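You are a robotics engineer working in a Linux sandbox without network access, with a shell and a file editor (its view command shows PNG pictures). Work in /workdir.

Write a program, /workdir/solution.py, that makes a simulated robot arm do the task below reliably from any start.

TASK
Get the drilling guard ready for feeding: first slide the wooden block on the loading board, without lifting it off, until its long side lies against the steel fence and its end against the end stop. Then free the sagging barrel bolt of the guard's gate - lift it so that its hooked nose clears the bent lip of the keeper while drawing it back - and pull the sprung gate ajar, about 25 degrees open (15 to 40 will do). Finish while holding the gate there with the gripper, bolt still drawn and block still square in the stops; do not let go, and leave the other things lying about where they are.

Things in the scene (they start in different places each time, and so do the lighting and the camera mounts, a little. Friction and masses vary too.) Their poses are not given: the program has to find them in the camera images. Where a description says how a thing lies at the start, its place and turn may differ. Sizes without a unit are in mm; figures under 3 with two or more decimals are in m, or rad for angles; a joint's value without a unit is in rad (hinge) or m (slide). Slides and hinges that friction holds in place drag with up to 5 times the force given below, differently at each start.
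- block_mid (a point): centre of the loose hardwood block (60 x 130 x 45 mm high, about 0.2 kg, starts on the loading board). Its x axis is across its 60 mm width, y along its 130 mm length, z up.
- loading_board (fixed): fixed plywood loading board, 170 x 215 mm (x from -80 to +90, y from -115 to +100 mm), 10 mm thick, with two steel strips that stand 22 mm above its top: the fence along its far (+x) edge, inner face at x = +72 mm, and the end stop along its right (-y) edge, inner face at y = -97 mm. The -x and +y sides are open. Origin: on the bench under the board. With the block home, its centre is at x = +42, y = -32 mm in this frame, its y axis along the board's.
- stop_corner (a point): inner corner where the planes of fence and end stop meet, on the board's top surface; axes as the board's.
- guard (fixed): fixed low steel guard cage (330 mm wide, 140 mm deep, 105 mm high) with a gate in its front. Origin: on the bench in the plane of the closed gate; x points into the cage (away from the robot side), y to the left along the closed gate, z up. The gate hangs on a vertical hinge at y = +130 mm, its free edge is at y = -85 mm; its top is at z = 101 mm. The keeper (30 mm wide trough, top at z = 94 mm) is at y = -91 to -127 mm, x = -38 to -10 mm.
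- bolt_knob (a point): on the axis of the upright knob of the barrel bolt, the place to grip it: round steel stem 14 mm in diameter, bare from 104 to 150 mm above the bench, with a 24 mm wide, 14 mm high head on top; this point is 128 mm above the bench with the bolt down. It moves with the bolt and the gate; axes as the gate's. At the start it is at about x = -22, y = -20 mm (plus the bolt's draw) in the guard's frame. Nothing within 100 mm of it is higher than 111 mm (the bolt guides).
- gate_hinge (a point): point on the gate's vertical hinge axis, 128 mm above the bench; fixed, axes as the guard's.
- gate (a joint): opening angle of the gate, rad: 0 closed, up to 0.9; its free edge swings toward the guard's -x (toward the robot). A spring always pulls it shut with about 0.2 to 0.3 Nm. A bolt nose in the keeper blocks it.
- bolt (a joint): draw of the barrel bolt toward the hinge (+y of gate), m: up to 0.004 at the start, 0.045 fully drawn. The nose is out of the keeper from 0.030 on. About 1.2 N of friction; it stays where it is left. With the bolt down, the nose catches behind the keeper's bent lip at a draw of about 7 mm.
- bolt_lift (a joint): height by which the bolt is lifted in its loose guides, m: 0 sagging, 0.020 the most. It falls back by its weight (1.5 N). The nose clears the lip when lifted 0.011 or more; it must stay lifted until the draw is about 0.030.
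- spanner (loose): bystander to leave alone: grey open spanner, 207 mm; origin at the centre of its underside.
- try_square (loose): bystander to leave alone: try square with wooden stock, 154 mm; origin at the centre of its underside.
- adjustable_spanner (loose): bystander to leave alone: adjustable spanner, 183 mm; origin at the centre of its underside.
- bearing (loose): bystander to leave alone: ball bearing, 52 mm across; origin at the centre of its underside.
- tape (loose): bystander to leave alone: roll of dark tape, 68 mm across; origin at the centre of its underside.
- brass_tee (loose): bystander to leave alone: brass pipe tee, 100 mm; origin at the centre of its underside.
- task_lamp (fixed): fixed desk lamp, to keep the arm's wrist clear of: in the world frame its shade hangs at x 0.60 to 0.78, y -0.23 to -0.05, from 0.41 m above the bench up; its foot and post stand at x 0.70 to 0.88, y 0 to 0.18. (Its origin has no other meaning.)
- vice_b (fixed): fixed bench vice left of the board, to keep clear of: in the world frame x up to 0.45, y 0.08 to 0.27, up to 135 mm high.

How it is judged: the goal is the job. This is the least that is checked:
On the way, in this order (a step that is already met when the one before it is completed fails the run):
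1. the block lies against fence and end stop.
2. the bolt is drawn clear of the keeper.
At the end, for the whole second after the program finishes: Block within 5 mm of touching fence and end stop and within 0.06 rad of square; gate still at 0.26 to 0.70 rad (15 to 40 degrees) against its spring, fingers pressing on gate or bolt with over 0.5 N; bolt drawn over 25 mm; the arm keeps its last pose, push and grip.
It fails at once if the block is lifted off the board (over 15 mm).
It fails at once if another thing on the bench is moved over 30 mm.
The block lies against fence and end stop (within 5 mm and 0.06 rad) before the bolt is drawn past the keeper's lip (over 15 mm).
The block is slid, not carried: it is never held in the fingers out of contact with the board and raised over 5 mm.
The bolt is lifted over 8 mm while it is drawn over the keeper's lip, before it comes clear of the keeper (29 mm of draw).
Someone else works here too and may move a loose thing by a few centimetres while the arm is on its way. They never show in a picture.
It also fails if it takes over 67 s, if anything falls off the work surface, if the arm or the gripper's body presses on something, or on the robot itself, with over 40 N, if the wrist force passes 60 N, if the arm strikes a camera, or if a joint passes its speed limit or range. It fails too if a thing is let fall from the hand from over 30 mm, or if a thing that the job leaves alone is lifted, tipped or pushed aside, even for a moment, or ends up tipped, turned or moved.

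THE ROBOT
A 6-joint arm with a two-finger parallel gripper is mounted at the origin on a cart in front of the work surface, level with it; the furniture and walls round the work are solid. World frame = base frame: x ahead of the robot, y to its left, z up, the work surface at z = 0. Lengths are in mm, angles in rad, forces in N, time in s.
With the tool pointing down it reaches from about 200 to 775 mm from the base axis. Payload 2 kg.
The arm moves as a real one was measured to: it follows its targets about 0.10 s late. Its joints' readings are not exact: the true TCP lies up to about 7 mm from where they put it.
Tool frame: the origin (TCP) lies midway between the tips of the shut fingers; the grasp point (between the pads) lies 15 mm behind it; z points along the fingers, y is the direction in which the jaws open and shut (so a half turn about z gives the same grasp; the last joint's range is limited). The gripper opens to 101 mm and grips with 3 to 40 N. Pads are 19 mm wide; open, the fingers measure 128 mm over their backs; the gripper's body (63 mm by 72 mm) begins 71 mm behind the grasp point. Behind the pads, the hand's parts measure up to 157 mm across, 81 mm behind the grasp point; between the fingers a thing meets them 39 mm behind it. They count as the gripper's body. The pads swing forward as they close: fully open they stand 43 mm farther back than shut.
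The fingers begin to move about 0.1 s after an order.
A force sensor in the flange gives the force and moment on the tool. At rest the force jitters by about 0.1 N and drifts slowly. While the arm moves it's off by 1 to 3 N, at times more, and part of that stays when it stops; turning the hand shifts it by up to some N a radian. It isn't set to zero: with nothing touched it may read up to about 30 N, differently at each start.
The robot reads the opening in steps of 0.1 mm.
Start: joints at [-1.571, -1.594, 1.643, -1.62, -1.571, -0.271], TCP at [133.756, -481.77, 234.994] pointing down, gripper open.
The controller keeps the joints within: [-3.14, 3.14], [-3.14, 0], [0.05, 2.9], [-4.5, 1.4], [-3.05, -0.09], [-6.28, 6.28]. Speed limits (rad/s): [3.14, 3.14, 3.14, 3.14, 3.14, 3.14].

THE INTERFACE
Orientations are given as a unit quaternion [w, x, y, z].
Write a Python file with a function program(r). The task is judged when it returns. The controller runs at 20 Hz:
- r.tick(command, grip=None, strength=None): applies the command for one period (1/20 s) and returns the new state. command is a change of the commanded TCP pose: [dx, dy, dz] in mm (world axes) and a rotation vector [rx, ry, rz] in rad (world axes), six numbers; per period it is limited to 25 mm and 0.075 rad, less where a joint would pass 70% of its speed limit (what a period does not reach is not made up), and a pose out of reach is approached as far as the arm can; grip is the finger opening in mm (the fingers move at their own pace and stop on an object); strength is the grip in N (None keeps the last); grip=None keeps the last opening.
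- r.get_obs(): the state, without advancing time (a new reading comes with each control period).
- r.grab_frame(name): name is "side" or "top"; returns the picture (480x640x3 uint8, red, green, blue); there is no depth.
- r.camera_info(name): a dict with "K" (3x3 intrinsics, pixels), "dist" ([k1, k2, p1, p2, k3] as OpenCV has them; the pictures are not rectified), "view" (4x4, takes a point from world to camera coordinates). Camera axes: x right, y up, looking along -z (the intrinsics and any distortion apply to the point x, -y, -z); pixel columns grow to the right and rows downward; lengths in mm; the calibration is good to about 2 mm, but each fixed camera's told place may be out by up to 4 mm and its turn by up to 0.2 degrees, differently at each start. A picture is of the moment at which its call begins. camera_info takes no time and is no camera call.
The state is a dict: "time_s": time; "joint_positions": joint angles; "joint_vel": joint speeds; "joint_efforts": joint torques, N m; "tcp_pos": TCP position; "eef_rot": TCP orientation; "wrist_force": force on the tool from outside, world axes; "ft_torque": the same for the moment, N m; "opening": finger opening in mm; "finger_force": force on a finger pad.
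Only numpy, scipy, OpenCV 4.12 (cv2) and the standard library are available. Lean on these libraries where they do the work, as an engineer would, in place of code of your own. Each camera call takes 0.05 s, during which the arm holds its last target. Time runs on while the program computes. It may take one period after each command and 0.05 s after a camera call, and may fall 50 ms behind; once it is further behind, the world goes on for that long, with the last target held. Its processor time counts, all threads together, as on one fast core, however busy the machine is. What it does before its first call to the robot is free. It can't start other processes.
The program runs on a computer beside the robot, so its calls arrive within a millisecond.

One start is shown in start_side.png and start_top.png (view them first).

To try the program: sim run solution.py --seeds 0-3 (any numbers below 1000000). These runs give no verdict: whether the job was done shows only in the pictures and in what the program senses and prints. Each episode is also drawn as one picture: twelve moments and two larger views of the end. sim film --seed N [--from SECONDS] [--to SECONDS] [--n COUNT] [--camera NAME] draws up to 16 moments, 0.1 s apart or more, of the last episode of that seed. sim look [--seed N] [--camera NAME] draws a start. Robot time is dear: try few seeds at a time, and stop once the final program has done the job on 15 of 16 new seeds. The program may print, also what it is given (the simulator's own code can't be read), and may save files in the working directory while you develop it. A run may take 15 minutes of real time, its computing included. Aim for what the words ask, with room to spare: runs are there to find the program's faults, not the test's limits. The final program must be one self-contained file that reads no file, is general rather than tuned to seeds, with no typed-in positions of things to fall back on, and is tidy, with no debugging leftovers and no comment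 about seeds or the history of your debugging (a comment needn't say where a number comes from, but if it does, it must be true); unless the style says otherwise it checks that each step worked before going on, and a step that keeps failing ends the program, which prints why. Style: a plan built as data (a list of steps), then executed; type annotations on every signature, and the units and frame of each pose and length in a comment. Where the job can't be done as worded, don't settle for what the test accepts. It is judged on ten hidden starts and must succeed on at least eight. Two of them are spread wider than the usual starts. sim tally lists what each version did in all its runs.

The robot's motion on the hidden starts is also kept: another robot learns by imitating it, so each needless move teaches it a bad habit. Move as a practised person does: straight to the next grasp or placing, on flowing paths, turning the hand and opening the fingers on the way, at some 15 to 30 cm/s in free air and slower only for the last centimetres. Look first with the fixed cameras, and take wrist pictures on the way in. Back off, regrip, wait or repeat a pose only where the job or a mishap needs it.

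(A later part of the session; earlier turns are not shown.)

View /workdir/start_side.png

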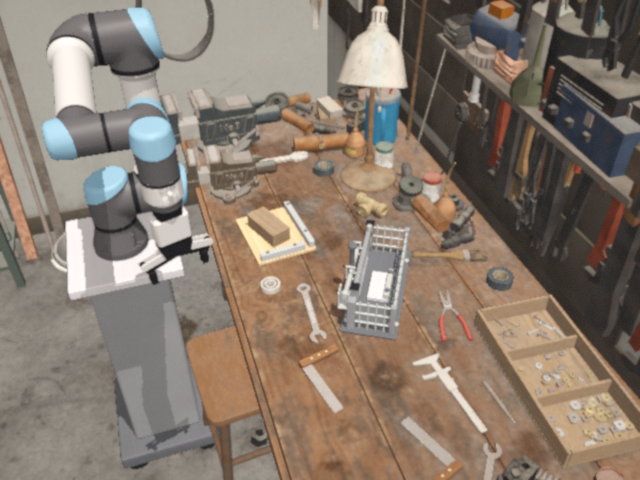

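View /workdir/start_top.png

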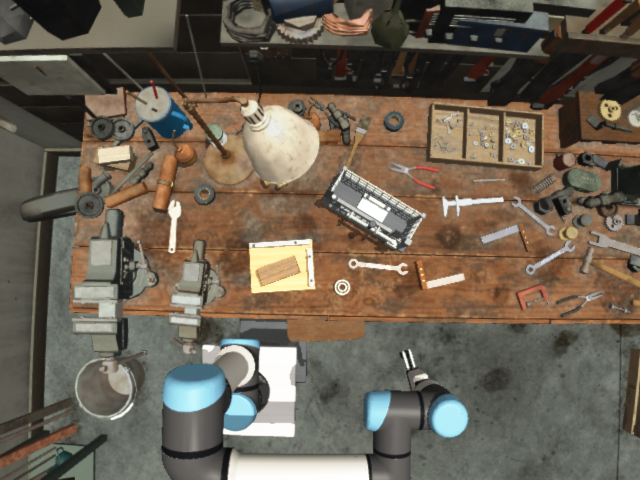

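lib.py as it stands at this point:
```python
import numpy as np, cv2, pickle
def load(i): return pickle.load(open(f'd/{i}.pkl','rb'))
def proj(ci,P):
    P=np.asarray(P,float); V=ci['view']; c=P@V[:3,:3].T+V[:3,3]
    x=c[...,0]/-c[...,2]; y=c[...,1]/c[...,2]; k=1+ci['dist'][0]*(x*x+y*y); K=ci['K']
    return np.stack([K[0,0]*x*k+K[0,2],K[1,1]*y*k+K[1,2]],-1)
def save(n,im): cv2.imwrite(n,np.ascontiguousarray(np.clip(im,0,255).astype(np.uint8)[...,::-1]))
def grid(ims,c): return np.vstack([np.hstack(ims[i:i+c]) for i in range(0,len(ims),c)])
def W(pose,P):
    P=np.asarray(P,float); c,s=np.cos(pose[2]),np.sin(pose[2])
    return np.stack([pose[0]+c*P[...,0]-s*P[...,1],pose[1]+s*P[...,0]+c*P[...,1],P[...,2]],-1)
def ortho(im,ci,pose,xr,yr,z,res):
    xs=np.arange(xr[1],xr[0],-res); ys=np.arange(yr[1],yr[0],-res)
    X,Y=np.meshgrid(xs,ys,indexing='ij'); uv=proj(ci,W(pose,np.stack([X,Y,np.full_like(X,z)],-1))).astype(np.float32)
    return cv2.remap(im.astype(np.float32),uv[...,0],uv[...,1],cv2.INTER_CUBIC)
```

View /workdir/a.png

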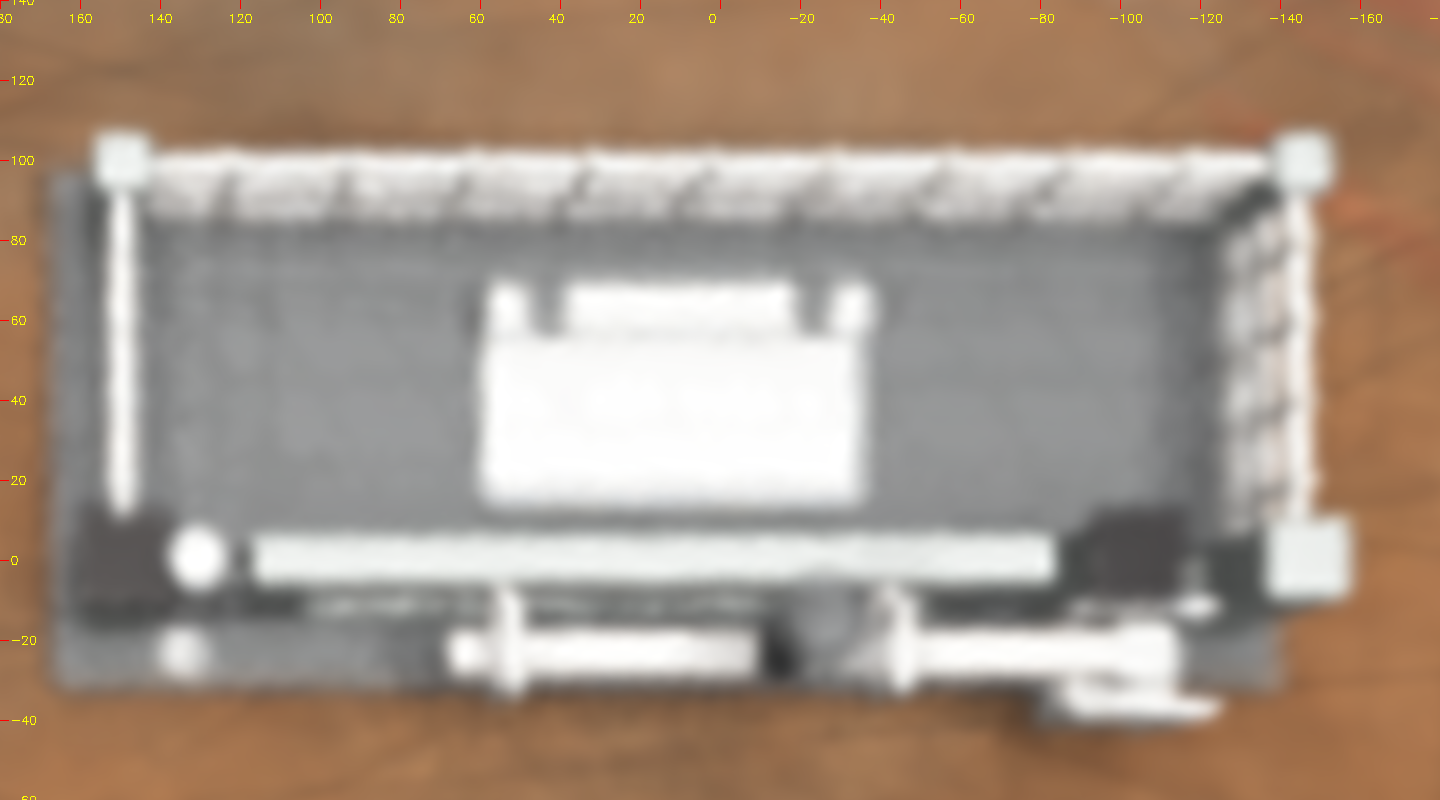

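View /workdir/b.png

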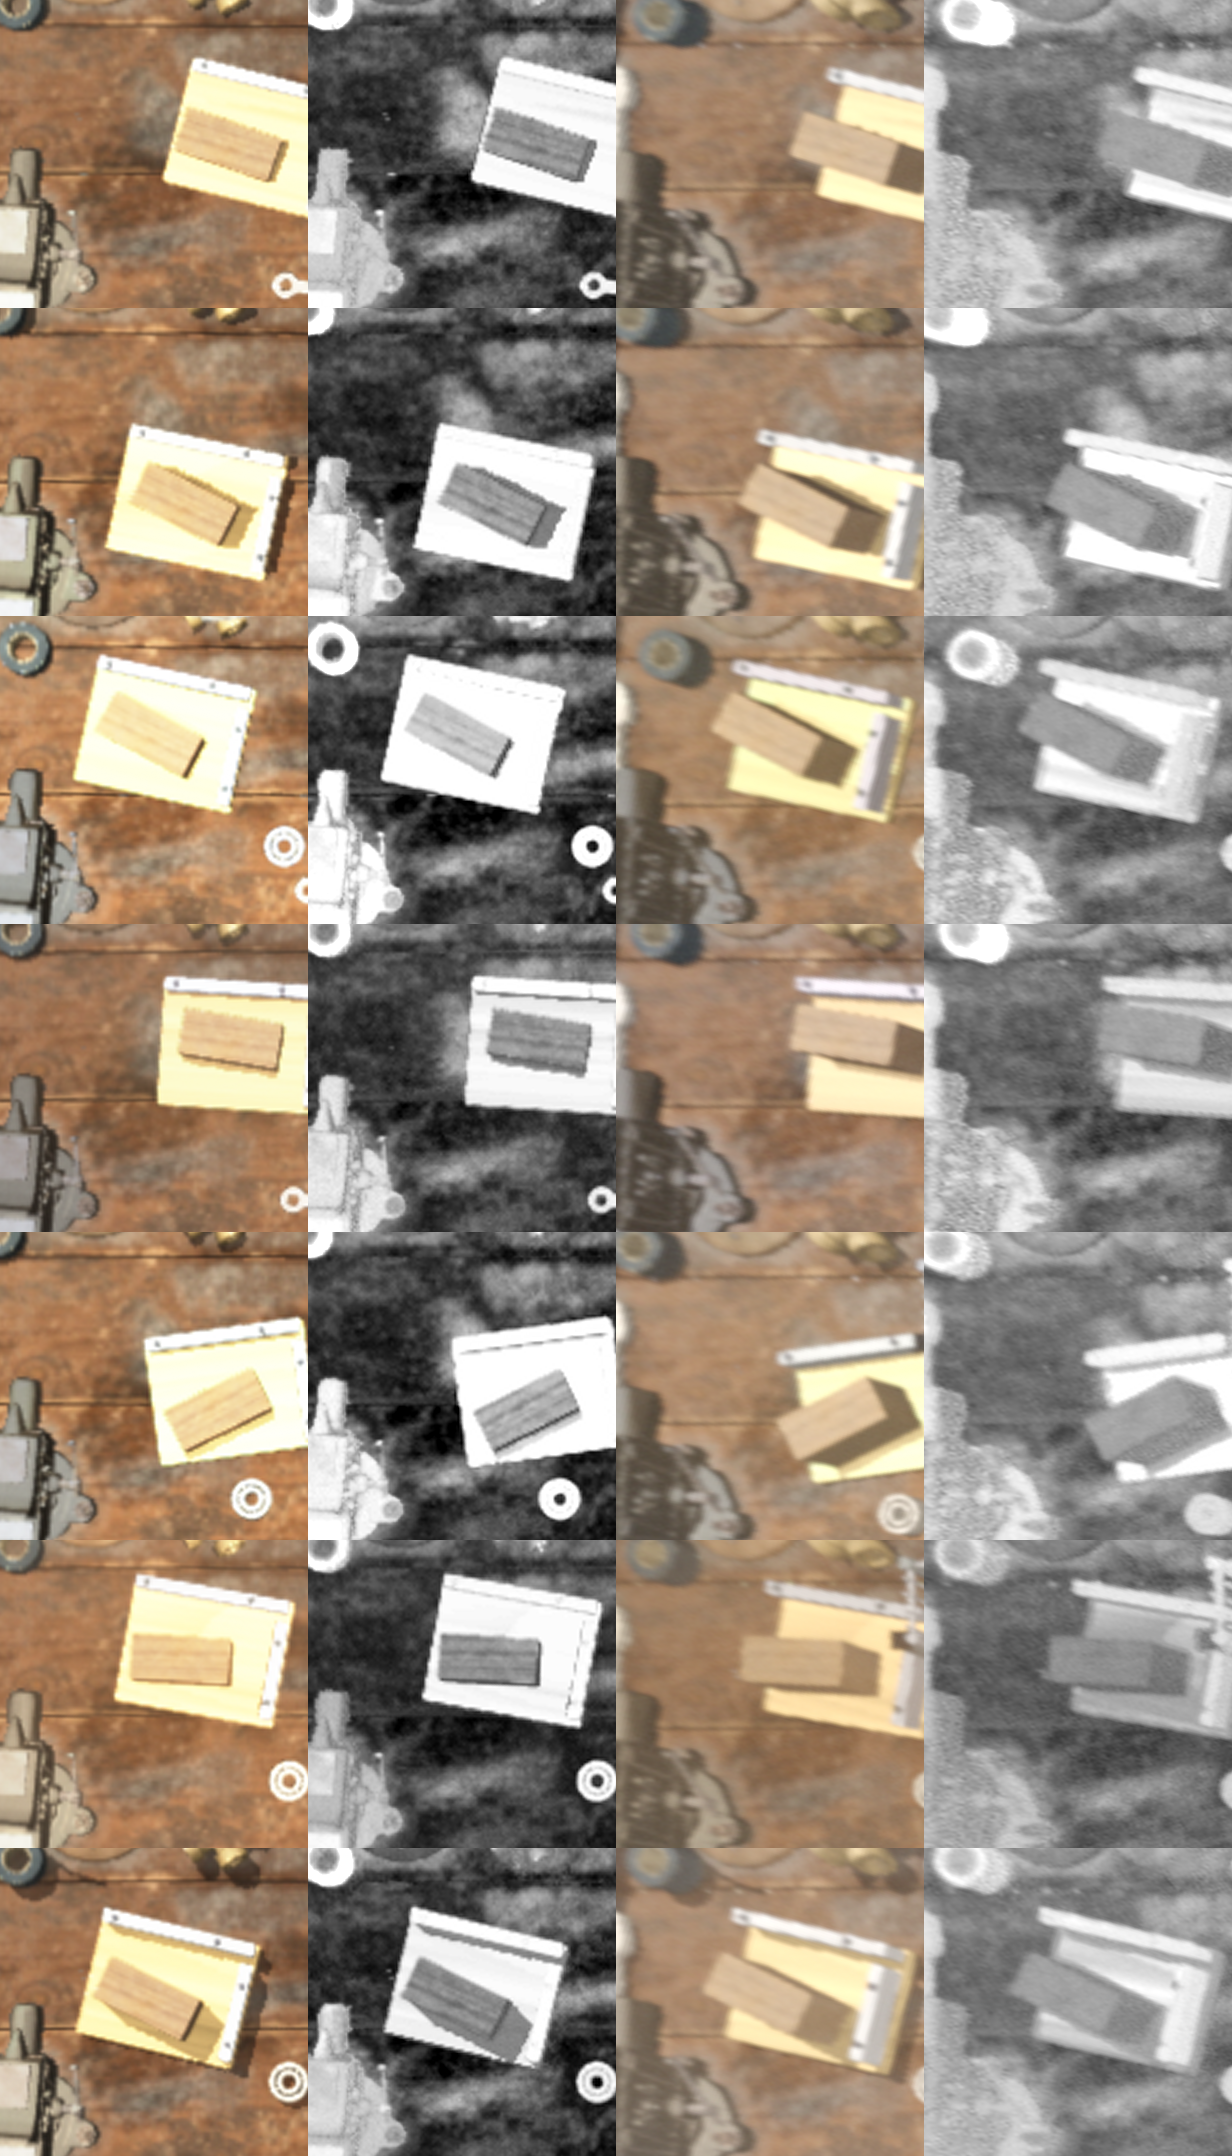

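```bash
cd /workdir; cat > vis.py <<'E'
import itertools
from dataclasses import dataclass
from typing import Any, Callable, NamedTuple, Optional

import cv2
import numpy as np
from scipy.spatial.transform import Rotation

Array = np.ndarray

# Lengths are in mm, angles in rad, forces in N and times in s. A "pose" is [x, y, yaw] on the
# bench in the world frame; a "hand pose" is the TCP's [x, y, z, yaw] in the world frame, with
# the tool pointing down and yaw the heading of the axis along which the jaws close.

# ---------------------------------------------------------------- the things
BLOCK_HALF = (30.0, 65.0)               # mm, half width and half length, block frame
BOARD_TOP, BLOCK_TOP = 10.0, 55.0       # mm, world z
BLOCK_HOME = (42.0, -32.0)              # mm, the seated block's centre, board frame
KNOB = (-22.0, -18.0)                   # mm, the knob's axis at a middling start draw, guard frame
HINGE = (0.0, 130.0)                    # mm, the gate's hinge axis, guard frame


class Patch(NamedTuple):
    """A level rectangle of a thing as seen from above; mm in the thing's own frame."""
    x: tuple[float, float]
    y: tuple[float, float]
    z: float
    colour: tuple[int, int, int]
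    channel: Optional[int] = None       # colour channel in which it outshines what is round it


BENCH, PLY, WOOD = (175, 120, 75), (255, 240, 160), (230, 190, 135)
STEEL, GREY = (245, 245, 245), (125, 125, 125)
GREEN, BLUE = 1, 2
BOARD_LOOK = (
    Patch((-80, 90), (-115, 100), 10, PLY, GREEN),          # plywood
    Patch((-35, 25), (-50, 80), 55, WOOD),                  # roughly where a block lies
    Patch((72, 88), (-113, 100), 32, STEEL, BLUE),          # fence
    Patch((-70, 56), (-113, -97), 32, STEEL, BLUE),         # end stop
)
GUARD_LOOK = (
    Patch((-32, 102), (-150, 166), 5, GREY),                # floor
    Patch((14, 68), (-35, 59), 20, STEEL),                  # drilling table
    Patch((88, 103), (-146, 150), 101, STEEL),              # back mesh
    Patch((10, 93), (-149, -136), 101, STEEL),              # right mesh
    Patch((12, 93), (146.5, 153), 101, STEEL, BLUE),        # left mesh
    Patch((-6, 6), (-84, 117), 101, STEEL, BLUE),           # gate's top rail
    Patch((-7, 7), (123, 137), 101, STEEL, BLUE),           # hinge cap
    Patch((-10, 10), (-157, -137), 101, STEEL, BLUE),       # front right post
    Patch((93, 107), (143, 157), 101, STEEL, BLUE),         # back left post
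    Patch((93, 107), (-153, -139), 101, STEEL, BLUE),       # back right post
    Patch((-29, -17), (-9, 68), 101, STEEL),                # bolt, left of the knob
    Patch((-29, -17), (-114, -42), 101, STEEL),             # bolt, right of the knob
)
SEARCH_CENTRE, SEARCH_HALF = (500.0, -230.0), 520.0     # mm, world: the bench within reach


class Failure(Exception):
    """A step did not work."""


# ---------------------------------------------------------------- geometry
def heading(yaw: float) -> Array:
    """Level unit vector at this yaw, world frame."""
    return np.array([np.cos(yaw), np.sin(yaw), 0.0])


def to_world(pose: Array, points: Any) -> Array:
    """Points (..., 2 or 3; mm) in the frame of `pose` -> world; poses and points broadcast."""
    points = np.asarray(points, float)
    x, y, cos, sin = points[..., 0], points[..., 1], np.cos(pose[..., 2]), np.sin(pose[..., 2])
    level = [pose[..., 0] + cos * x - sin * y, pose[..., 1] + sin * x + cos * y]
    height = [np.broadcast_to(points[..., 2], level[0].shape)] if points.shape[-1] == 3 else []
    return np.stack(level + height, axis=-1)


def to_local(pose: Array, point: Array) -> Array:
    """World x, y (mm) -> x, y (mm) in the frame of `pose`."""
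    return to_world(np.array([0.0, 0.0, -pose[2]]), point[:2] - pose[:2])


# ---------------------------------------------------------------- vision
class View:
    """One picture and the calibration of its camera."""

    def __init__(self, image: Array, info: dict[str, Array]) -> None:
        self.image = image.astype(np.float32)
        self.info = info
        self.eye = np.linalg.inv(info["view"])[:3, 3]       # mm, world

    def colours(self, points: Array) -> Array:
        """The colours seen at world points (n, m, 3; mm)."""
        view, matrix = self.info["view"].astype(np.float32), self.info["K"]
        cam = cv2.transform(points.astype(np.float32), view[:3])
        x, y = -cam[..., 0] / cam[..., 2], cam[..., 1] / cam[..., 2]
        k1, k2 = map(float, self.info["dist"][:2])
        radius2 = x * x + y * y
        scale = 1 + radius2 * (k1 + k2 * radius2)
        column = float(matrix[0, 0]) * x * scale + float(matrix[0, 2])
        row = float(matrix[1, 1]) * y * scale + float(matrix[1, 2])
        return cv2.remap(self.image, column, row, cv2.INTER_LINEAR)


def edge_probes(x: tuple[float, float], y: tuple[float, float], z: float,
                gap: float, pitch: float) -> tuple[Array, Array]:
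    """Points on a rectangle's outline and their outward offsets of length `gap` (n, 3; mm)."""
    points, offsets = [], []
    for axis, (across, along) in enumerate(((x, y), (y, x))):
        count = max(2, round((along[1] - along[0]) / pitch))
        for side, sign in zip(across, (-1, 1)):
            for place in np.linspace(*along, 2 * count + 1)[1::2]:
                points.append((side, place, z) if axis == 0 else (place, side, z))
                offsets.append(sign * gap * np.eye(3)[axis])
    return np.array(points), np.array(offsets)


def pose_grid(centre: Array, step: float, turn: float, count: int, turns: int) -> Array:
    """Poses within `count` steps (mm) and `turns` turns (rad) of `centre`."""
    steps, angles = step * np.arange(-count, count + 1), turn * np.arange(-turns, turns + 1)
    return centre + np.stack(np.meshgrid(steps, steps, angles), axis=-1).reshape(-1, 3)


def refine(score: Callable[[Array], Array], pose: Array, step: float, turn: float) -> Array:
    """The best-scoring pose near `pose`, from ever finer grids (first `step` mm, `turn` rad)."""
    for scale in (1.0, 0.4, 0.15):
        poses = pose_grid(pose, step * scale, turn * scale, 2, 2)
        pose = poses[np.argmax(score(poses))]
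    return pose


def find_fixture(view: View, look: tuple[Patch, ...], level: float, name: str) -> Array:
    """Pose of a fixed thing: match a drawing of it at height `level` (mm), then fit its edges."""
    cell, margin = 5.0, 15.0                                # mm
    low = np.min([(p.x[0], p.y[0]) for p in look], axis=0) - margin
    high = np.max([(p.x[1], p.y[1]) for p in look], axis=0) + margin
    drawing = np.full((*(high - low).astype(int), 3), BENCH, np.float32)
    for patch in look:
        rows, columns = (np.array(patch.x) - low[0]).astype(int), (np.array(patch.y) - low[1]).astype(int)
        drawing[slice(*rows), slice(*columns)] = patch.colour
    drawing = cv2.resize(drawing, None, fx=1 / cell, fy=1 / cell, interpolation=cv2.INTER_AREA)

    ticks = np.arange(-SEARCH_HALF, SEARCH_HALF, cell) + cell / 2
    plane = np.stack(np.meshgrid(ticks, ticks, [level], indexing="ij"), axis=-1)[:, :, 0]
    best, pose = -1.0, np.zeros(3)
    for yaw in np.radians(np.arange(-60, 61, 4)):
        frame = np.array([*SEARCH_CENTRE, yaw])
        match = cv2.matchTemplate(view.colours(to_world(frame, plane)), drawing, cv2.TM_CCOEFF_NORMED)
        _, value, _, (column, row) = cv2.minMaxLoc(match)
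        if value > best:
            origin = cell * np.array([row, column]) - SEARCH_HALF - low
            best, pose = value, np.array([*to_world(frame, origin), yaw])
    if best < 0.5:
        raise Failure(f"the {name} is not to be seen (match {best:.2f})")
    print(name, round(best,2), end=' ')  #DBG

    edges = [(*edge_probes(p.x, p.y, p.z, 2.5, 6.0), p.channel) for p in look if p.channel]

    def contrast(poses: Array) -> Array:
        total = np.zeros(len(poses))
        for points, offsets, channel in edges:
            inner, outer = (view.colours(to_world(poses[:, None], points + sign * offsets))
                            for sign in (-1, 1))
            total += np.tanh((inner - outer)[..., channel] / 120).sum(axis=1)
        return total

    return refine(contrast, refine(contrast, pose, 3.0, 0.02), 1.0, 0.005)


def block_score(view: View, poses: Array, gap: float, pitch: float) -> Array:
    """How well each pose puts the block's visible edges on colour edges round a plain top."""
    spans = [(-half, half) for half in BLOCK_HALF]
    poses = poses[:, None]

    def strength(z: float) -> Array:
        points, offsets = edge_probes(*spans, z, gap, pitch)
        inner, outer = (view.colours(to_world(poses, points + sign * offsets)) for sign in (-1, 1))
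        return np.tanh(cv2.transform(cv2.absdiff(inner, outer), np.ones((1, 3))) / 90)

    points, offsets = edge_probes(*spans, BOARD_TOP, 1.0, pitch)
    eye = to_world(poses * (0, 0, -1), view.eye[:2] - poses[..., :2])[:, 0]     # mm, block frame
    lean = eye @ offsets[:, :2].T / view.eye[2]     # how much of each side face the camera sees
    foot = strength(BOARD_TOP) * np.clip(2 * lean, 0, 1)

    face = np.array(list(itertools.product((-22, 0, 22), (-56, -28, 0, 28, 56), [BLOCK_TOP])))
    top = view.colours(to_world(poses, face))
    patchiness = np.abs(top - top.mean(axis=1, keepdims=True)).mean(axis=(1, 2)) / 40
    return strength(BLOCK_TOP).mean(axis=1) + foot.mean(axis=1) - patchiness


def find_block(view: View, guess: Array, reach: float, swing: float) -> tuple[Array, float]:
    """Pose and score of the block, sought within `reach` mm and `swing` rad of pose `guess`."""
    step, turn = 6.0, 0.1
    poses = pose_grid(guess, step, turn, round(reach / step), round(swing / turn))
    seeds = poses[np.argsort(block_score(view, poses, 5.0, 22.0))[-4:]]

    def score(candidates: Array) -> Array:
        return block_score(view, candidates, 2.5, 10.0)

    near = np.vstack([pose_grid(seed, step / 3, turn / 3, 1, 1) for seed in seeds])
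    pose = refine(score, near[np.argmax(score(near))], 1.5, 0.02)
    return pose, float(score(pose[None])[0])
E
cat > tv.py <<'E'
from vis import *
import lib,time,sys,glob
cv2.setNumThreads(1)
np.set_printoptions(precision=2,suppress=True)
Q=np.load('Q.npy');o=[];A=[]
def draw(im,ci,pose,x,y,z,off,f,col):
    c=np.array([(x[0],y[0],z),(x[1],y[0],z),(x[1],y[1],z),(x[0],y[1],z)])
    uv=(lib.proj(ci,to_world(pose,c))-off+.5)*f-.5
    cv2.polylines(im,[(uv*16).astype(np.int32)],True,col,1,cv2.LINE_AA,4)
for i in range(12):
    d=lib.load(i); T=View(d['top'][0],d['top_i']);S=View(d['side'][0],d['side_i'])
    t0=time.time();b=find_fixture(T,BOARD_LOOK,15,'board');g=find_fixture(T,GUARD_LOOK,101,'guard');t1=time.time()
    k,s=find_block(T,np.array([*to_world(b,(-5,10)),b[2]]),54,.8);t2=time.time()
    k2,s2=find_block(S,k+(17,-22,.2),48,.4);t3=time.time()
    print(i,b,g,g-Q[i],'blk',to_local(b,k),round(k[2]-b[2],2),round(s,2),k2-k,round(s2,2),np.array([t1-t0,t2-t1,t3-t2]),'home',to_world(b,BLOCK_HOME))
    A.append(lib.ortho(d['top'][0],d['top_i'],b,(-100,110),(-140,120),32,.3))
    for n,kk in(('top',k),('side',k2)):
        ci=d[n+'_i'];off=(lib.proj(ci,[*b[:2],20])-50).astype(int)
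        im=cv2.resize(d[n][0][off[1]:off[1]+100,off[0]:off[0]+100],None,fx=3,fy=3,interpolation=cv2.INTER_CUBIC)
        draw(im,ci,kk,(-30,30),(-65,65),55,off,3,(255,0,0))
        for p in BOARD_LOOK:
            if p.channel: draw(im,ci,b,p.x,p.y,p.z,off,3,(0,0,255))
        o.append(im)
lib.save('a.png',lib.grid(o,6)); lib.save('b.png',np.mean(A,0))
E
python3 tv.py
```

View /workdir/a.png

View /workdir/b.png

```text
board 0.87 guard 0.78 0 [ 522.21 -120.45   -0.24] [ 478.13 -436.41   -0.46] [ 0.9  -0.71 -0.  ] blk [-14.69  25.76] -0.09 0.77 [-5.83 -4.82  0.01] 0.89 [0.66 0.05 0.02] home [ 555.3 -161.6]
board 0.9 guard 0.68 1 [457.58 -29.93   0.22] [ 484.65 -401.32    0.32] [-1.38 -1.61  0.  ] blk [3.11 8.56] 0.12 0.83 [ 2.4  -8.6  -0.02] 1.12 [0.57 0.03 0.02] home [505.59 -51.9 ]
board 0.84 guard 0.76 2 [447.15 -41.76  -0.2 ] [ 439.02 -431.97   -0.59] [ 1.36 -0.62 -0.  ] blk [-2.51  3.78] -0.26 0.74 [-1.6  8.3  0. ] 1.05 [0.39 0.03 0.01] home [481.78 -81.62]
board 0.89 guard 0.74 3 [512.58 -52.03   0.04] [ 486.14 -431.05   -0.38] [0.48 0.13 0.  ] blk [-18.78  -5.42] -0.2 0.77 [ 0.62 -2.37 -0.02] 0.87 [0.49 0.04 0.02] home [555.93 -82.18]
board 0.84 guard 0.78 4 [548.41   2.11  -0.22] [ 569.77 -426.88    0.26] [ 0.69 -0.69  0.  ] blk [-2.3   4.22] -0.27 0.66 [ 0.33 -0.68  0.02] 1.02 [0.58 0.04 0.02] home [582.58 -38.14]
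board 0.86 guard 0.73 5 [474.27 -26.24  -0.11] [ 467.23 -420.37   -0.11] [ 0.21 -0.04 -0.  ] blk [-1.8  -6.35] 0.45 0.78 [-3.67  7.05  0.  ] 1.17 [0.55 0.04 0.02] home [512.53 -62.64]
board 0.87 guard 0.82 6 [ 543.08 -100.36   -0.06] [ 440.   -450.97    0.15] [-1.33 -0.35  0.  ] blk [9.56 3.25] -0.09 0.8 [ 4.62  2.88 -0.02] 0.95 [0.41 0.02 0.01] home [ 583.05 -134.86]
board 0.9 guard 0.71 7 [469.95 -60.9   -0.14] [ 443.66 -467.94   -0.31] [-0.36 -0.29  0.  ] blk [-12.62   6.71] 0.2 0.8 [-4.12  2.    0.01] 1.19 [0.41 0.03 0.02] home [507.22 -98.3 ]
board 0.86 guard 0.78 8 [490.47 -27.46   0.14] [ 514.08 -366.31   -0.11] [ 0.66  0.15 -0.  ] blk [ 3.29 -4.22] -0.07 0.76 [  3.6  -10.23   0.01] 1.09 [0.52 0.04 0.02] home [536.59 -53.17]
board 0.85 guard 0.79 9 [490.87 -90.12   0.13] [ 562.05 -408.08    0.09] [ 1.26  0.36 -0.  ] blk [-19.14   9.89] 0.32 0.83 [-13.     4.38  -0.01] 1.15 [0.54 0.04 0.02] home [ 536.77 -116.22]
board 0.88 guard 0.71 10 [558.28 -52.3   -0.18] [ 556.75 -381.65    0.03] [ 1.41  0.3  -0.  ] blk [-16.74  13.71] 0.13 0.85 [-0.4   8.23  0.01] 0.89 [0.56 0.04 0.02] home [593.78 -91.38]
board 0.78 guard 0.75 11 [519.23  -2.39  -0.24] [ 574.94 -427.18    0.16] [ 1.57 -0.4   0.  ] blk [-15.21   8.72] -0.21 0.68 [ 4.4   8.   -0.01] 0.87 [0.58 0.04 0.02] home [552.45 -43.43]
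```

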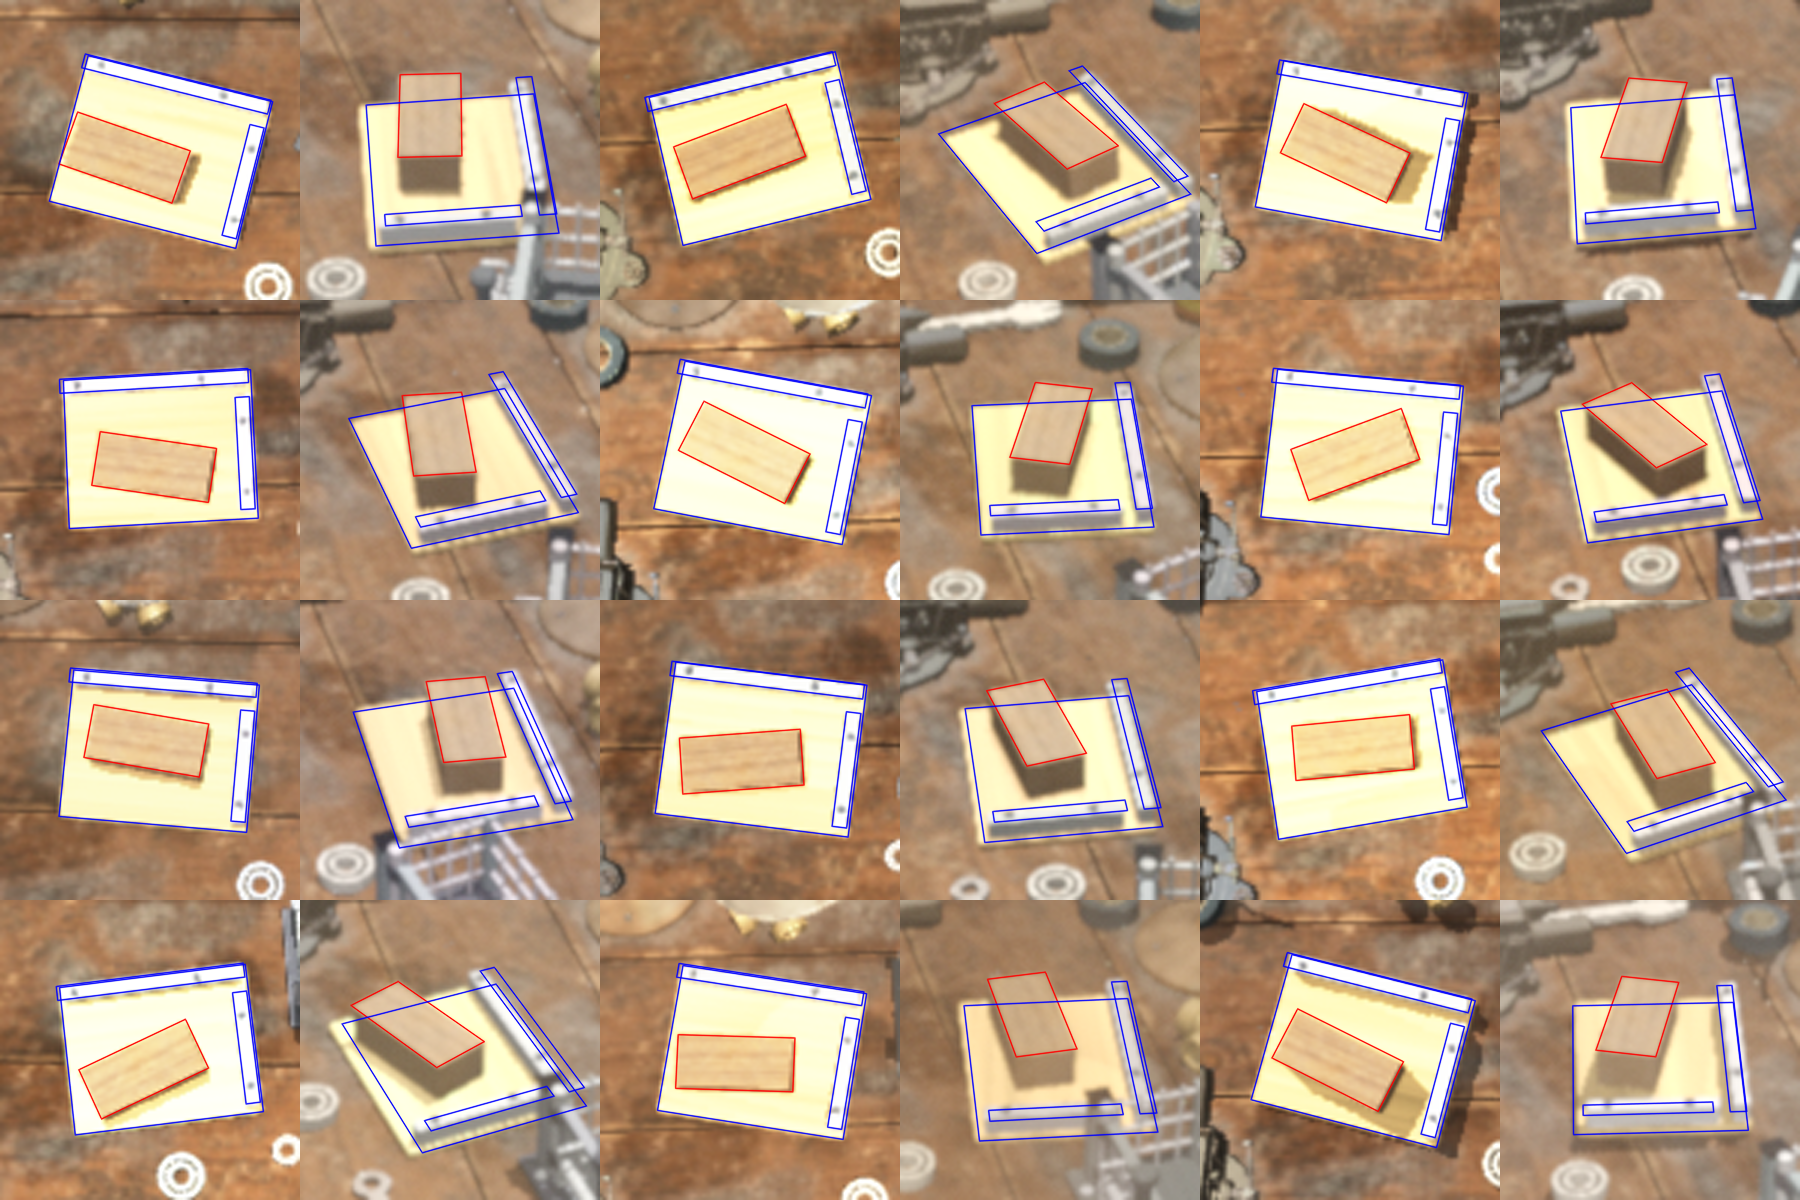

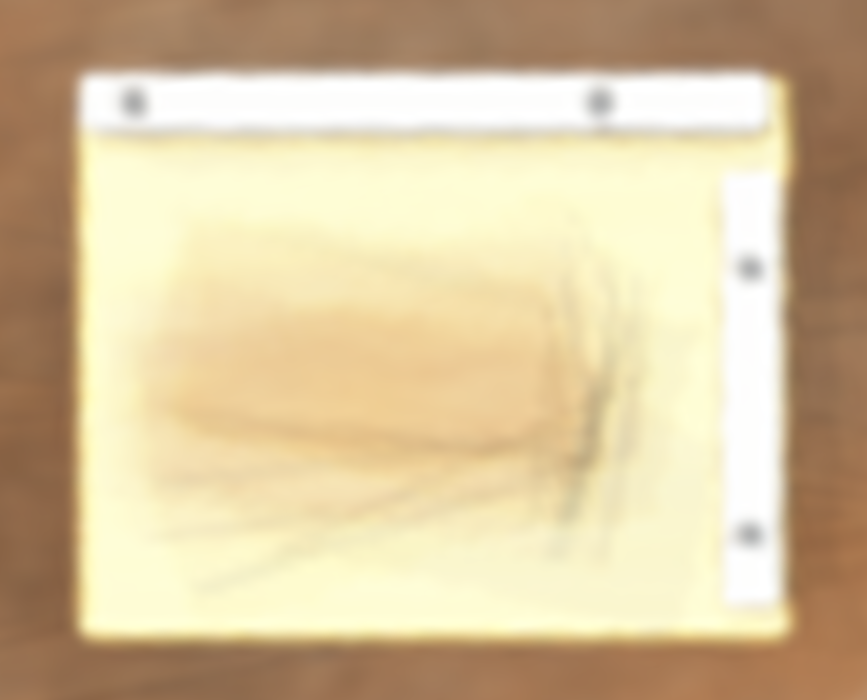

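```bash
cd /workdir; sed -i 's/Patch((72, 88), (-113, 100)/Patch((72, 88), (-110, 95)/; s/Patch((-70, 56), (-113, -97)/Patch((-72, 58), (-113, -97)/' vis.py
cat > probe_body.py <<'E'
def rot(yaw,lean=0):
    y=heading(yaw); z=np.array([0,0,-1.]); return Rotation.from_matrix(np.column_stack([np.cross(y,z),y,z]))
def program(r):
    np.set_printoptions(precision=2,suppress=True)
    T=View(r.grab_frame('top'),r.camera_info('top'));S=View(r.grab_frame('side'),r.camera_info('side'))
    b=find_fixture(T,BOARD_LOOK,15,'board');g=find_fixture(T,GUARD_LOOK,101,'guard')
    k,s=find_block(T,np.array([*to_world(b,(-5,10)),b[2]]),54,.8); k2,_=find_block(S,k,18,.1)
    o=r.get_obs(); print('t',o['time_s'],b,k)
    st={'p':o['tcp_pos'].copy(),'R':Rotation.from_quat(np.roll(o['eef_rot'],-1)),'o':o}
    def tick(p,R,grip=None):
        st['o']=r.tick([*(p-st['p']),*(R*st['R'].inv()).as_rotvec()],grip,20); st['p']=p.copy();st['R']=R; return st['o']
    def move(p,R,n,grip=None,look=False):
        p0,R0=st['p'],st['R'];v=(R*R0.inv()).as_rotvec()
        for i in range(1,n+1):
            u=i/n;u=u*u*(3-2*u); o=tick(p0+(p-p0)*u,Rotation.from_rotvec(v*u)*R0,grip)
            if look and i%10==0:
                kk,s=find_block(View(r.grab_frame('side'),r.camera_info('side')),k2,48,.4); print(' look',round(o['time_s'],2),o['tcp_pos'],kk-k2,round(s,2),o['wrist_force'],o['opening'])
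    R=rot(k[2]+np.pi/2+(np.pi if k[2]>0 else 0)) 
    R=rot(k[2]-np.pi/2)
    xy=k[:2]
    if xy[0]>520: xy=to_world(k,(-15,10))
    move(np.array([*xy,90.]),R,60,0,True)
    kk,s=find_block(View(r.grab_frame('side'),r.camera_info('side')),k2,48,.4)
    if np.hypot(*(kk-k2)[:2])>10: xy=xy+(kk-k2)[:2]
    for w,rt in OPEN:
        move(np.array([*xy,55.+12-rt]),R,14,w)
        for i in range(8): o=tick(st['p'],R)
        f0=o['wrist_force'];L=[]
        for i in range(80):
            o=tick(st['p']-(0,0,.4),R);f=(o['wrist_force']-f0)[2];L.append((o['tcp_pos'][2],st['p'][2],f))
            if f>5:break
        print('w',w,o['opening'],np.array(L[-4:]).tolist().__repr__() and np.array(L[-4:]).ravel())
        move(st['p']+(0,0,15),R,6)
E
(cat vis.py; echo "OPEN=[(0,0),(24,2),(60,11),(84,23)]"; cat probe_body.py) > probe.py; sim run probe.py --seeds 2
(cat vis.py; echo "OPEN=[(0,0)]"; cat probe_body.py) > probe.py; sim run probe.py --seeds 1,3,5,7,8,9 || true
```

```text
seed 2: ran (15.48 s, 0.48 s of it while the program computed)
  peaks (forces smoothed over 0.04 s; joint_speed as a share of its limit): {'wrist_N': 14.63, 'joint_speed': 0.22}
  printed:
    board 0.84 guard 0.76 t 0.5833 [447.15 -41.76  -0.2 ] [445.46 -37.56  -0.46]
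     look 1.08 [ 149.72 -459.06  227.54] [0.38 0.15 0.01] 1.05 [-0.1  -3.18 -7.95] 56.026
     look 1.63 [ 202.42 -384.25  203.18] [0.38 0.38 0.  ] 1.05 [-0.01 -2.56 -8.31] -0.0
     look 2.18 [ 275.58 -280.23  169.19] [0.38 0.15 0.01] 1.05 [ 0.47  0.27 -8.03] -0.0
     look 2.73 [ 351.76 -171.63  133.72] [0.38 0.15 0.01] 1.06 [ 0.8  -0.52 -9.57] -0.0
     look 3.28 [413.71 -83.02 104.83] [ 4.83 -2.67 -0.07] 0.66 [ 0.26 -1.03 -8.68] -0.0
     look 3.83 [444.26 -39.18  90.51] [ 6.9  -1.47 -0.44] 0.0 [-0.41 -0.42 -7.74] -0.0
    w 0 0.0 [59.72 59.    0.66 59.34 58.6   0.19 58.93 58.2   0.88 58.74 57.8  13.64]
    w 24 24.089000000000002 [57.74 57.   -0.51 57.33 56.6  -0.05 56.92 56.2   0.09 56.7  55.8  12.27]
    w 60 60.059000000000005 [48.73 48.    0.05 48.33 47.6   0.17 47.93 47.2   0.15 47.67 46.8  12.11]
    w 84 84.039 [36.32 35.6   0.   35.94 35.2  -0.4  35.53 34.8   0.11 35.17 34.4   6.28]
seed 2 drawn, picture: /workdir/pics/film_13_2.png
1 run
seed 1: ran (7.78 s, 0.48 s of it while the program computed)
  peaks (forces smoothed over 0.04 s; joint_speed as a share of its limit): {'wrist_N': 14.63, 'joint_speed': 0.23}
  printed:
    board 0.9 guard 0.68 t 0.5833 [457.53 -29.78   0.22] [458.66 -20.76   0.35]
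     look 1.08 [ 150.41 -458.2   227.53] [0. 0. 0.] 1.12 [ 0.22 -5.31 -1.86] 56.026
     look 1.63 [ 205.35 -380.57  203.18] [ 0.   -0.23  0.  ] 1.13 [ 1.   -3.3  -3.06] -0.0
     look 2.18 [ 281.61 -272.62  169.19] [0. 0. 0.] 1.13 [ 3.29 -1.65 -2.82] -0.0
     look 2.73 [ 361.02 -159.95  133.78] [ 0.   -0.45  0.  ] 1.12 [ 2.04 -1.25 -1.56] -0.0
     look 3.28 [425.57 -67.96 104.84] [ 15.62 -38.75   0.09] 0.45 [ 2.44  1.22 -2.91] -0.0
     look 3.83 [457.4  -22.47  90.5 ] [ 10.1  -33.45  -0.09] 0.29 [ 1.52  1.5  -2.77] -0.0
    w 0 -0.0 [59.74 59.    0.38 59.35 58.6   0.32 58.95 58.2   4.69 58.82 57.8  13.42]
seed 3: ran (7.74 s, 0.49 s of it while the program computed)
  peaks (forces smoothed over 0.04 s; joint_speed as a share of its limit): {'wrist_N': 10.65, 'joint_speed': 0.21}
  printed:
    board 0.89 guard 0.74 t 0.5917 [512.58 -51.88   0.04] [494.27 -58.11  -0.15]
     look 1.09 [ 152.23 -460.13  227.55] [0.23 0.23 0.  ] 0.88 [ 2.87 -0.69 -0.36] 56.026
     look 1.64 [ 213.15 -388.79  203.16] [ 0.   -0.23  0.  ] 0.88 [ 1.43 -0.18  0.39] -0.0
     look 2.19 [ 297.73 -289.6   169.18] [0.23 0.23 0.  ] 0.87 [ 1.6   0.63 -0.83] -0.0
     look 2.74 [ 385.83 -186.02  133.75] [0.   0.45 0.  ] 0.88 [2.16 0.55 0.36] -0.0
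     look 3.29 [ 457.51 -101.47  104.84] [ 48.22 -19.2    0.21] 0.45 [ 1.13 -0.21 -0.44] -0.0
     look 3.84 [492.9  -59.67  90.55] [ -6.38 -41.78   0.02] 0.38 [1.15 0.38 0.18] -0.0
    w 0 0.0 [60.13 59.4  -0.03 59.72 59.    0.24 59.34 58.6   0.16 58.99 58.2   8.19]
seed 5: ran (7.76 s, 0.46 s of it while the program computed)
  peaks (forces smoothed over 0.04 s; joint_speed as a share of its limit): {'wrist_N': 17.7, 'joint_speed': 0.23}
  printed:
    board 0.86 guard 0.73 t 0.5583 [474.12 -25.94  -0.11] [471.85 -32.36   0.34]
     look 1.06 [ 151.08 -458.8   227.54] [0. 0. 0.] 1.17 [-0.59 -6.42 -1.31] 56.026
     look 1.61 [ 208.23 -383.11  203.17] [0. 0. 0.] 1.17 [ 0.79 -6.47 -2.  ] -0.0
     look 2.16 [ 287.58 -277.91  169.2 ] [0. 0. 0.] 1.17 [ 0.23 -7.9  -0.55] -0.0
     look 2.71 [ 370.19 -168.05  133.77] [0.23 0.   0.01] 1.15 [-0.06 -8.47 -0.95] -0.0
     look 3.26 [437.39 -78.36 104.85] [  3.33 -13.4    0.  ] 0.36 [-1.36 -9.52  0.1 ] -0.0
     look 3.81 [470.54 -34.02  90.52] [  2.23 -10.    -0.01] 0.21 [-0.2  -9.85 -1.61] -0.0
    w 0 0.0 [59.75 59.   -0.47 59.35 58.6  -0.53 58.96 58.2   4.1  58.82 57.8  14.79]
seed 7: ran (7.74 s, 0.44 s of it while the program computed)
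  peaks (forces smoothed over 0.04 s; joint_speed as a share of its limit): {'wrist_N': 14.18, 'joint_speed': 0.21}
  printed:
    board 0.9 guard 0.71 t 0.5417 [469.9  -60.9   -0.13] [458.29 -52.55   0.06]
     look 1.04 [ 150.38 -459.83  227.53] [ 0.   -0.23 -0.01] 1.18 [ 0.78 -5.37  0.14] 56.026
     look 1.59 [ 205.24 -387.54  203.16] [ 0.23 -0.45 -0.01] 1.18 [ 0.82 -5.99  1.15] -0.0
     look 2.14 [ 281.4  -287.03  169.18] [ 0.23 -0.23 -0.  ] 1.18 [ 0.51 -5.37 -0.41] -0.0
     look 2.69 [ 360.75 -182.13  133.79] [ 0.23 -0.45 -0.01] 1.18 [ 0.4  -4.5   1.52] -0.0
     look 3.24 [425.22 -96.46 104.82] [-12.38 -50.23   0.01] 0.39 [-0.7  -4.8   0.36] -0.0
     look 3.79 [457.04 -54.11  90.52] [-19.77  29.12   0.35] 0.24 [-1.38 -4.06  0.46] -0.0
    w 0 0.0 [59.73 59.   -0.34 59.32 58.6  -0.27 58.93 58.2  -0.5  58.71 57.8  12.51]
seed 8: ran (7.71 s, 0.46 s of it while the program computed)
  peaks (forces smoothed over 0.04 s; joint_speed as a share of its limit): {'wrist_N': 10.6, 'joint_speed': 0.23}
  printed:
    board 0.86 guard 0.78 t 0.5583 [490.47 -27.51   0.14] [494.32 -31.23   0.07]
     look 1.06 [ 152.24 -458.76  227.56] [0.   1.05 0.01] 1.08 [ 0.34 -0.69  4.9 ] 56.026
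     look 1.61 [ 213.18 -382.88  203.16] [0.   1.05 0.01] 1.09 [ 0.97 -0.92  4.43] -0.0
     look 2.16 [ 297.78 -277.4   169.18] [0.   0.6  0.01] 1.09 [ 3.51 -0.95  4.28] -0.0
     look 2.71 [ 385.89 -167.26  133.76] [ 0.  -0.6  0. ] 1.08 [ 4.63 -0.06  4.33] -0.0
     look 3.26 [457.57 -77.35 104.85] [22.37  1.77  0.06] 0.44 [6.01 0.65 3.93] -0.0
     look 3.81 [492.94 -32.9   90.56] [  2.38 -50.68   0.02] 0.6 [6.85 0.85 4.47] -0.0
    w 0 0.0 [60.14 59.4   0.44 59.74 59.    0.74 59.34 58.6   0.18 59.03 58.2   8.83]
seed 9: ran (7.72 s, 0.47 s of it while the program computed)
  peaks (forces smoothed over 0.04 s; joint_speed as a share of its limit): {'wrist_N': 8.37, 'joint_speed': 0.2}
  printed:
    board 0.85 guard 0.79 t 0.575 [491.02 -89.97   0.14] [470.48 -82.74   0.46]
     look 1.07 [ 151.   -461.4   227.54] [0. 0. 0.] 1.15 [-3.82 -2.42 -3.78] 56.026
     look 1.62 [ 207.9  -394.19  203.16] [0. 0. 0.] 1.16 [-3.6  -1.85 -3.87] -0.0
     look 2.17 [ 286.9  -300.75  169.18] [0.   0.   0.01] 1.14 [-2.73 -0.05 -4.05] -0.0
     look 2.73 [ 369.2  -203.2   133.76] [-0.23  0.    0.01] 1.13 [-3.45  1.38 -3.79] -0.0
     look 3.27 [ 436.16 -123.57  104.83] [-1.62  1.12  0.03] 0.41 [-4.74  2.25 -4.54] -0.0
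     look 3.83 [469.2  -84.2   90.56] [-0.6  -0.6   0.02] 0.53 [-5.06  1.61 -4.87] -0.0
    w 0 -0.0 [60.14 59.4  -0.59 59.73 59.   -0.54 59.33 58.6  -0.53 58.96 58.2   5.25]
seed 1 drawn, picture: /workdir/pics/film_19_1.png
seed 3 drawn, picture: /workdir/pics/film_19_3.png
seed 5 drawn, picture: /workdir/pics/film_19_5.png
seed 7 drawn, picture: /workdir/pics/film_19_7.png
seed 8 drawn, picture: /workdir/pics/film_19_8.png
seed 9 drawn, picture: /workdir/pics/film_19_9.png
6 run
```

View /workdir/pics/film_13_2.png

```bash
cd /workdir; sim film --seed 3 --from 2.4 --to 4.2 --n 8 --camera side;  sim film --seed 3 --from 1.8 --to 4.2 --n 8 --camera top
```

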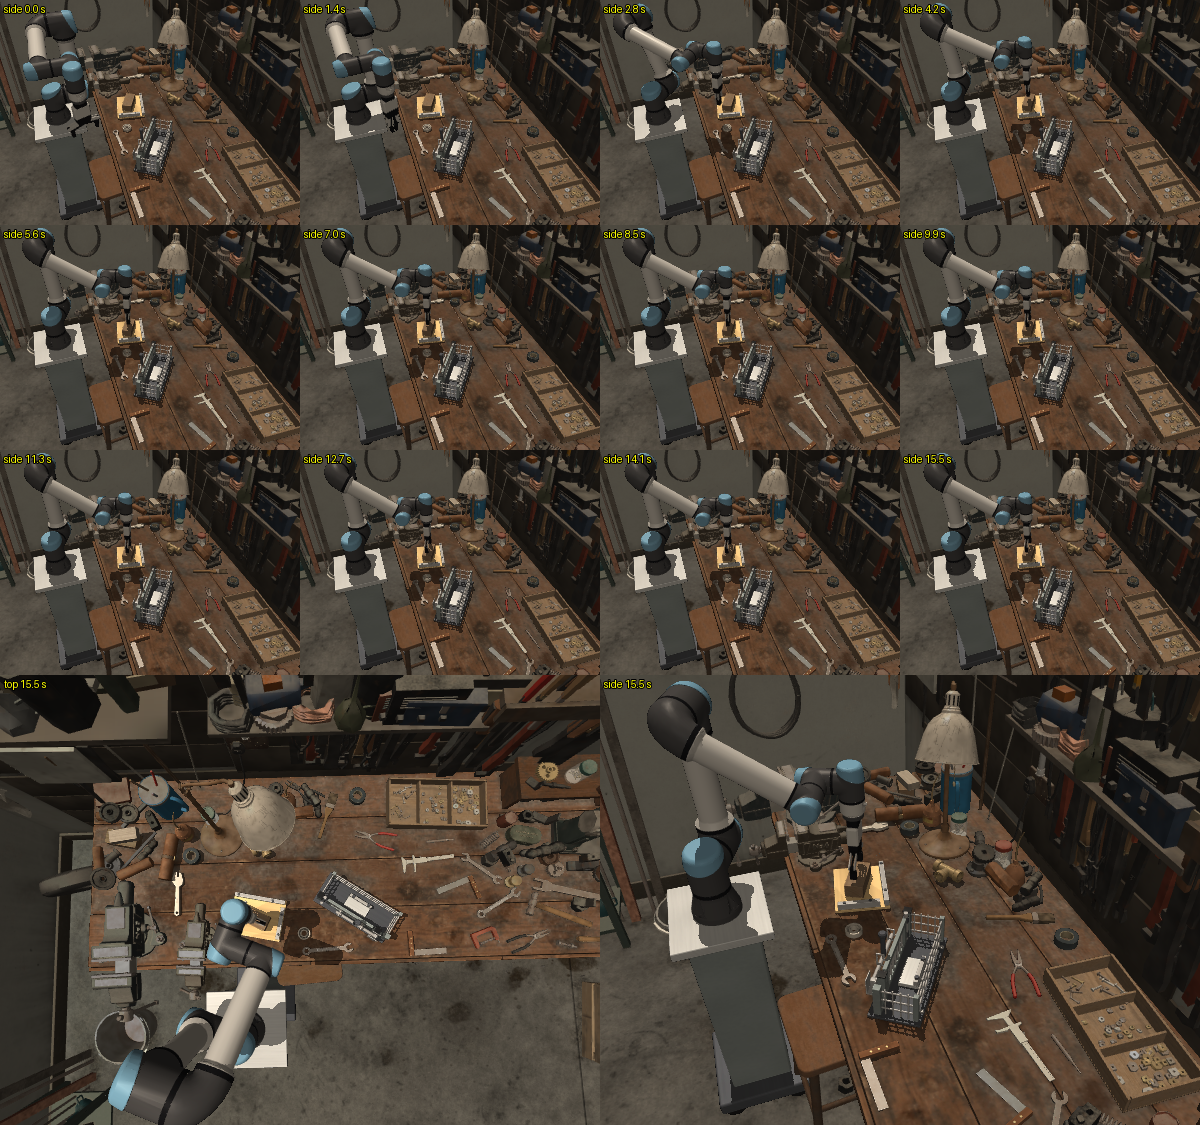

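```text
picture: /workdir/pics/part_0_3.png
picture: /workdir/pics/part_1_3.png
```

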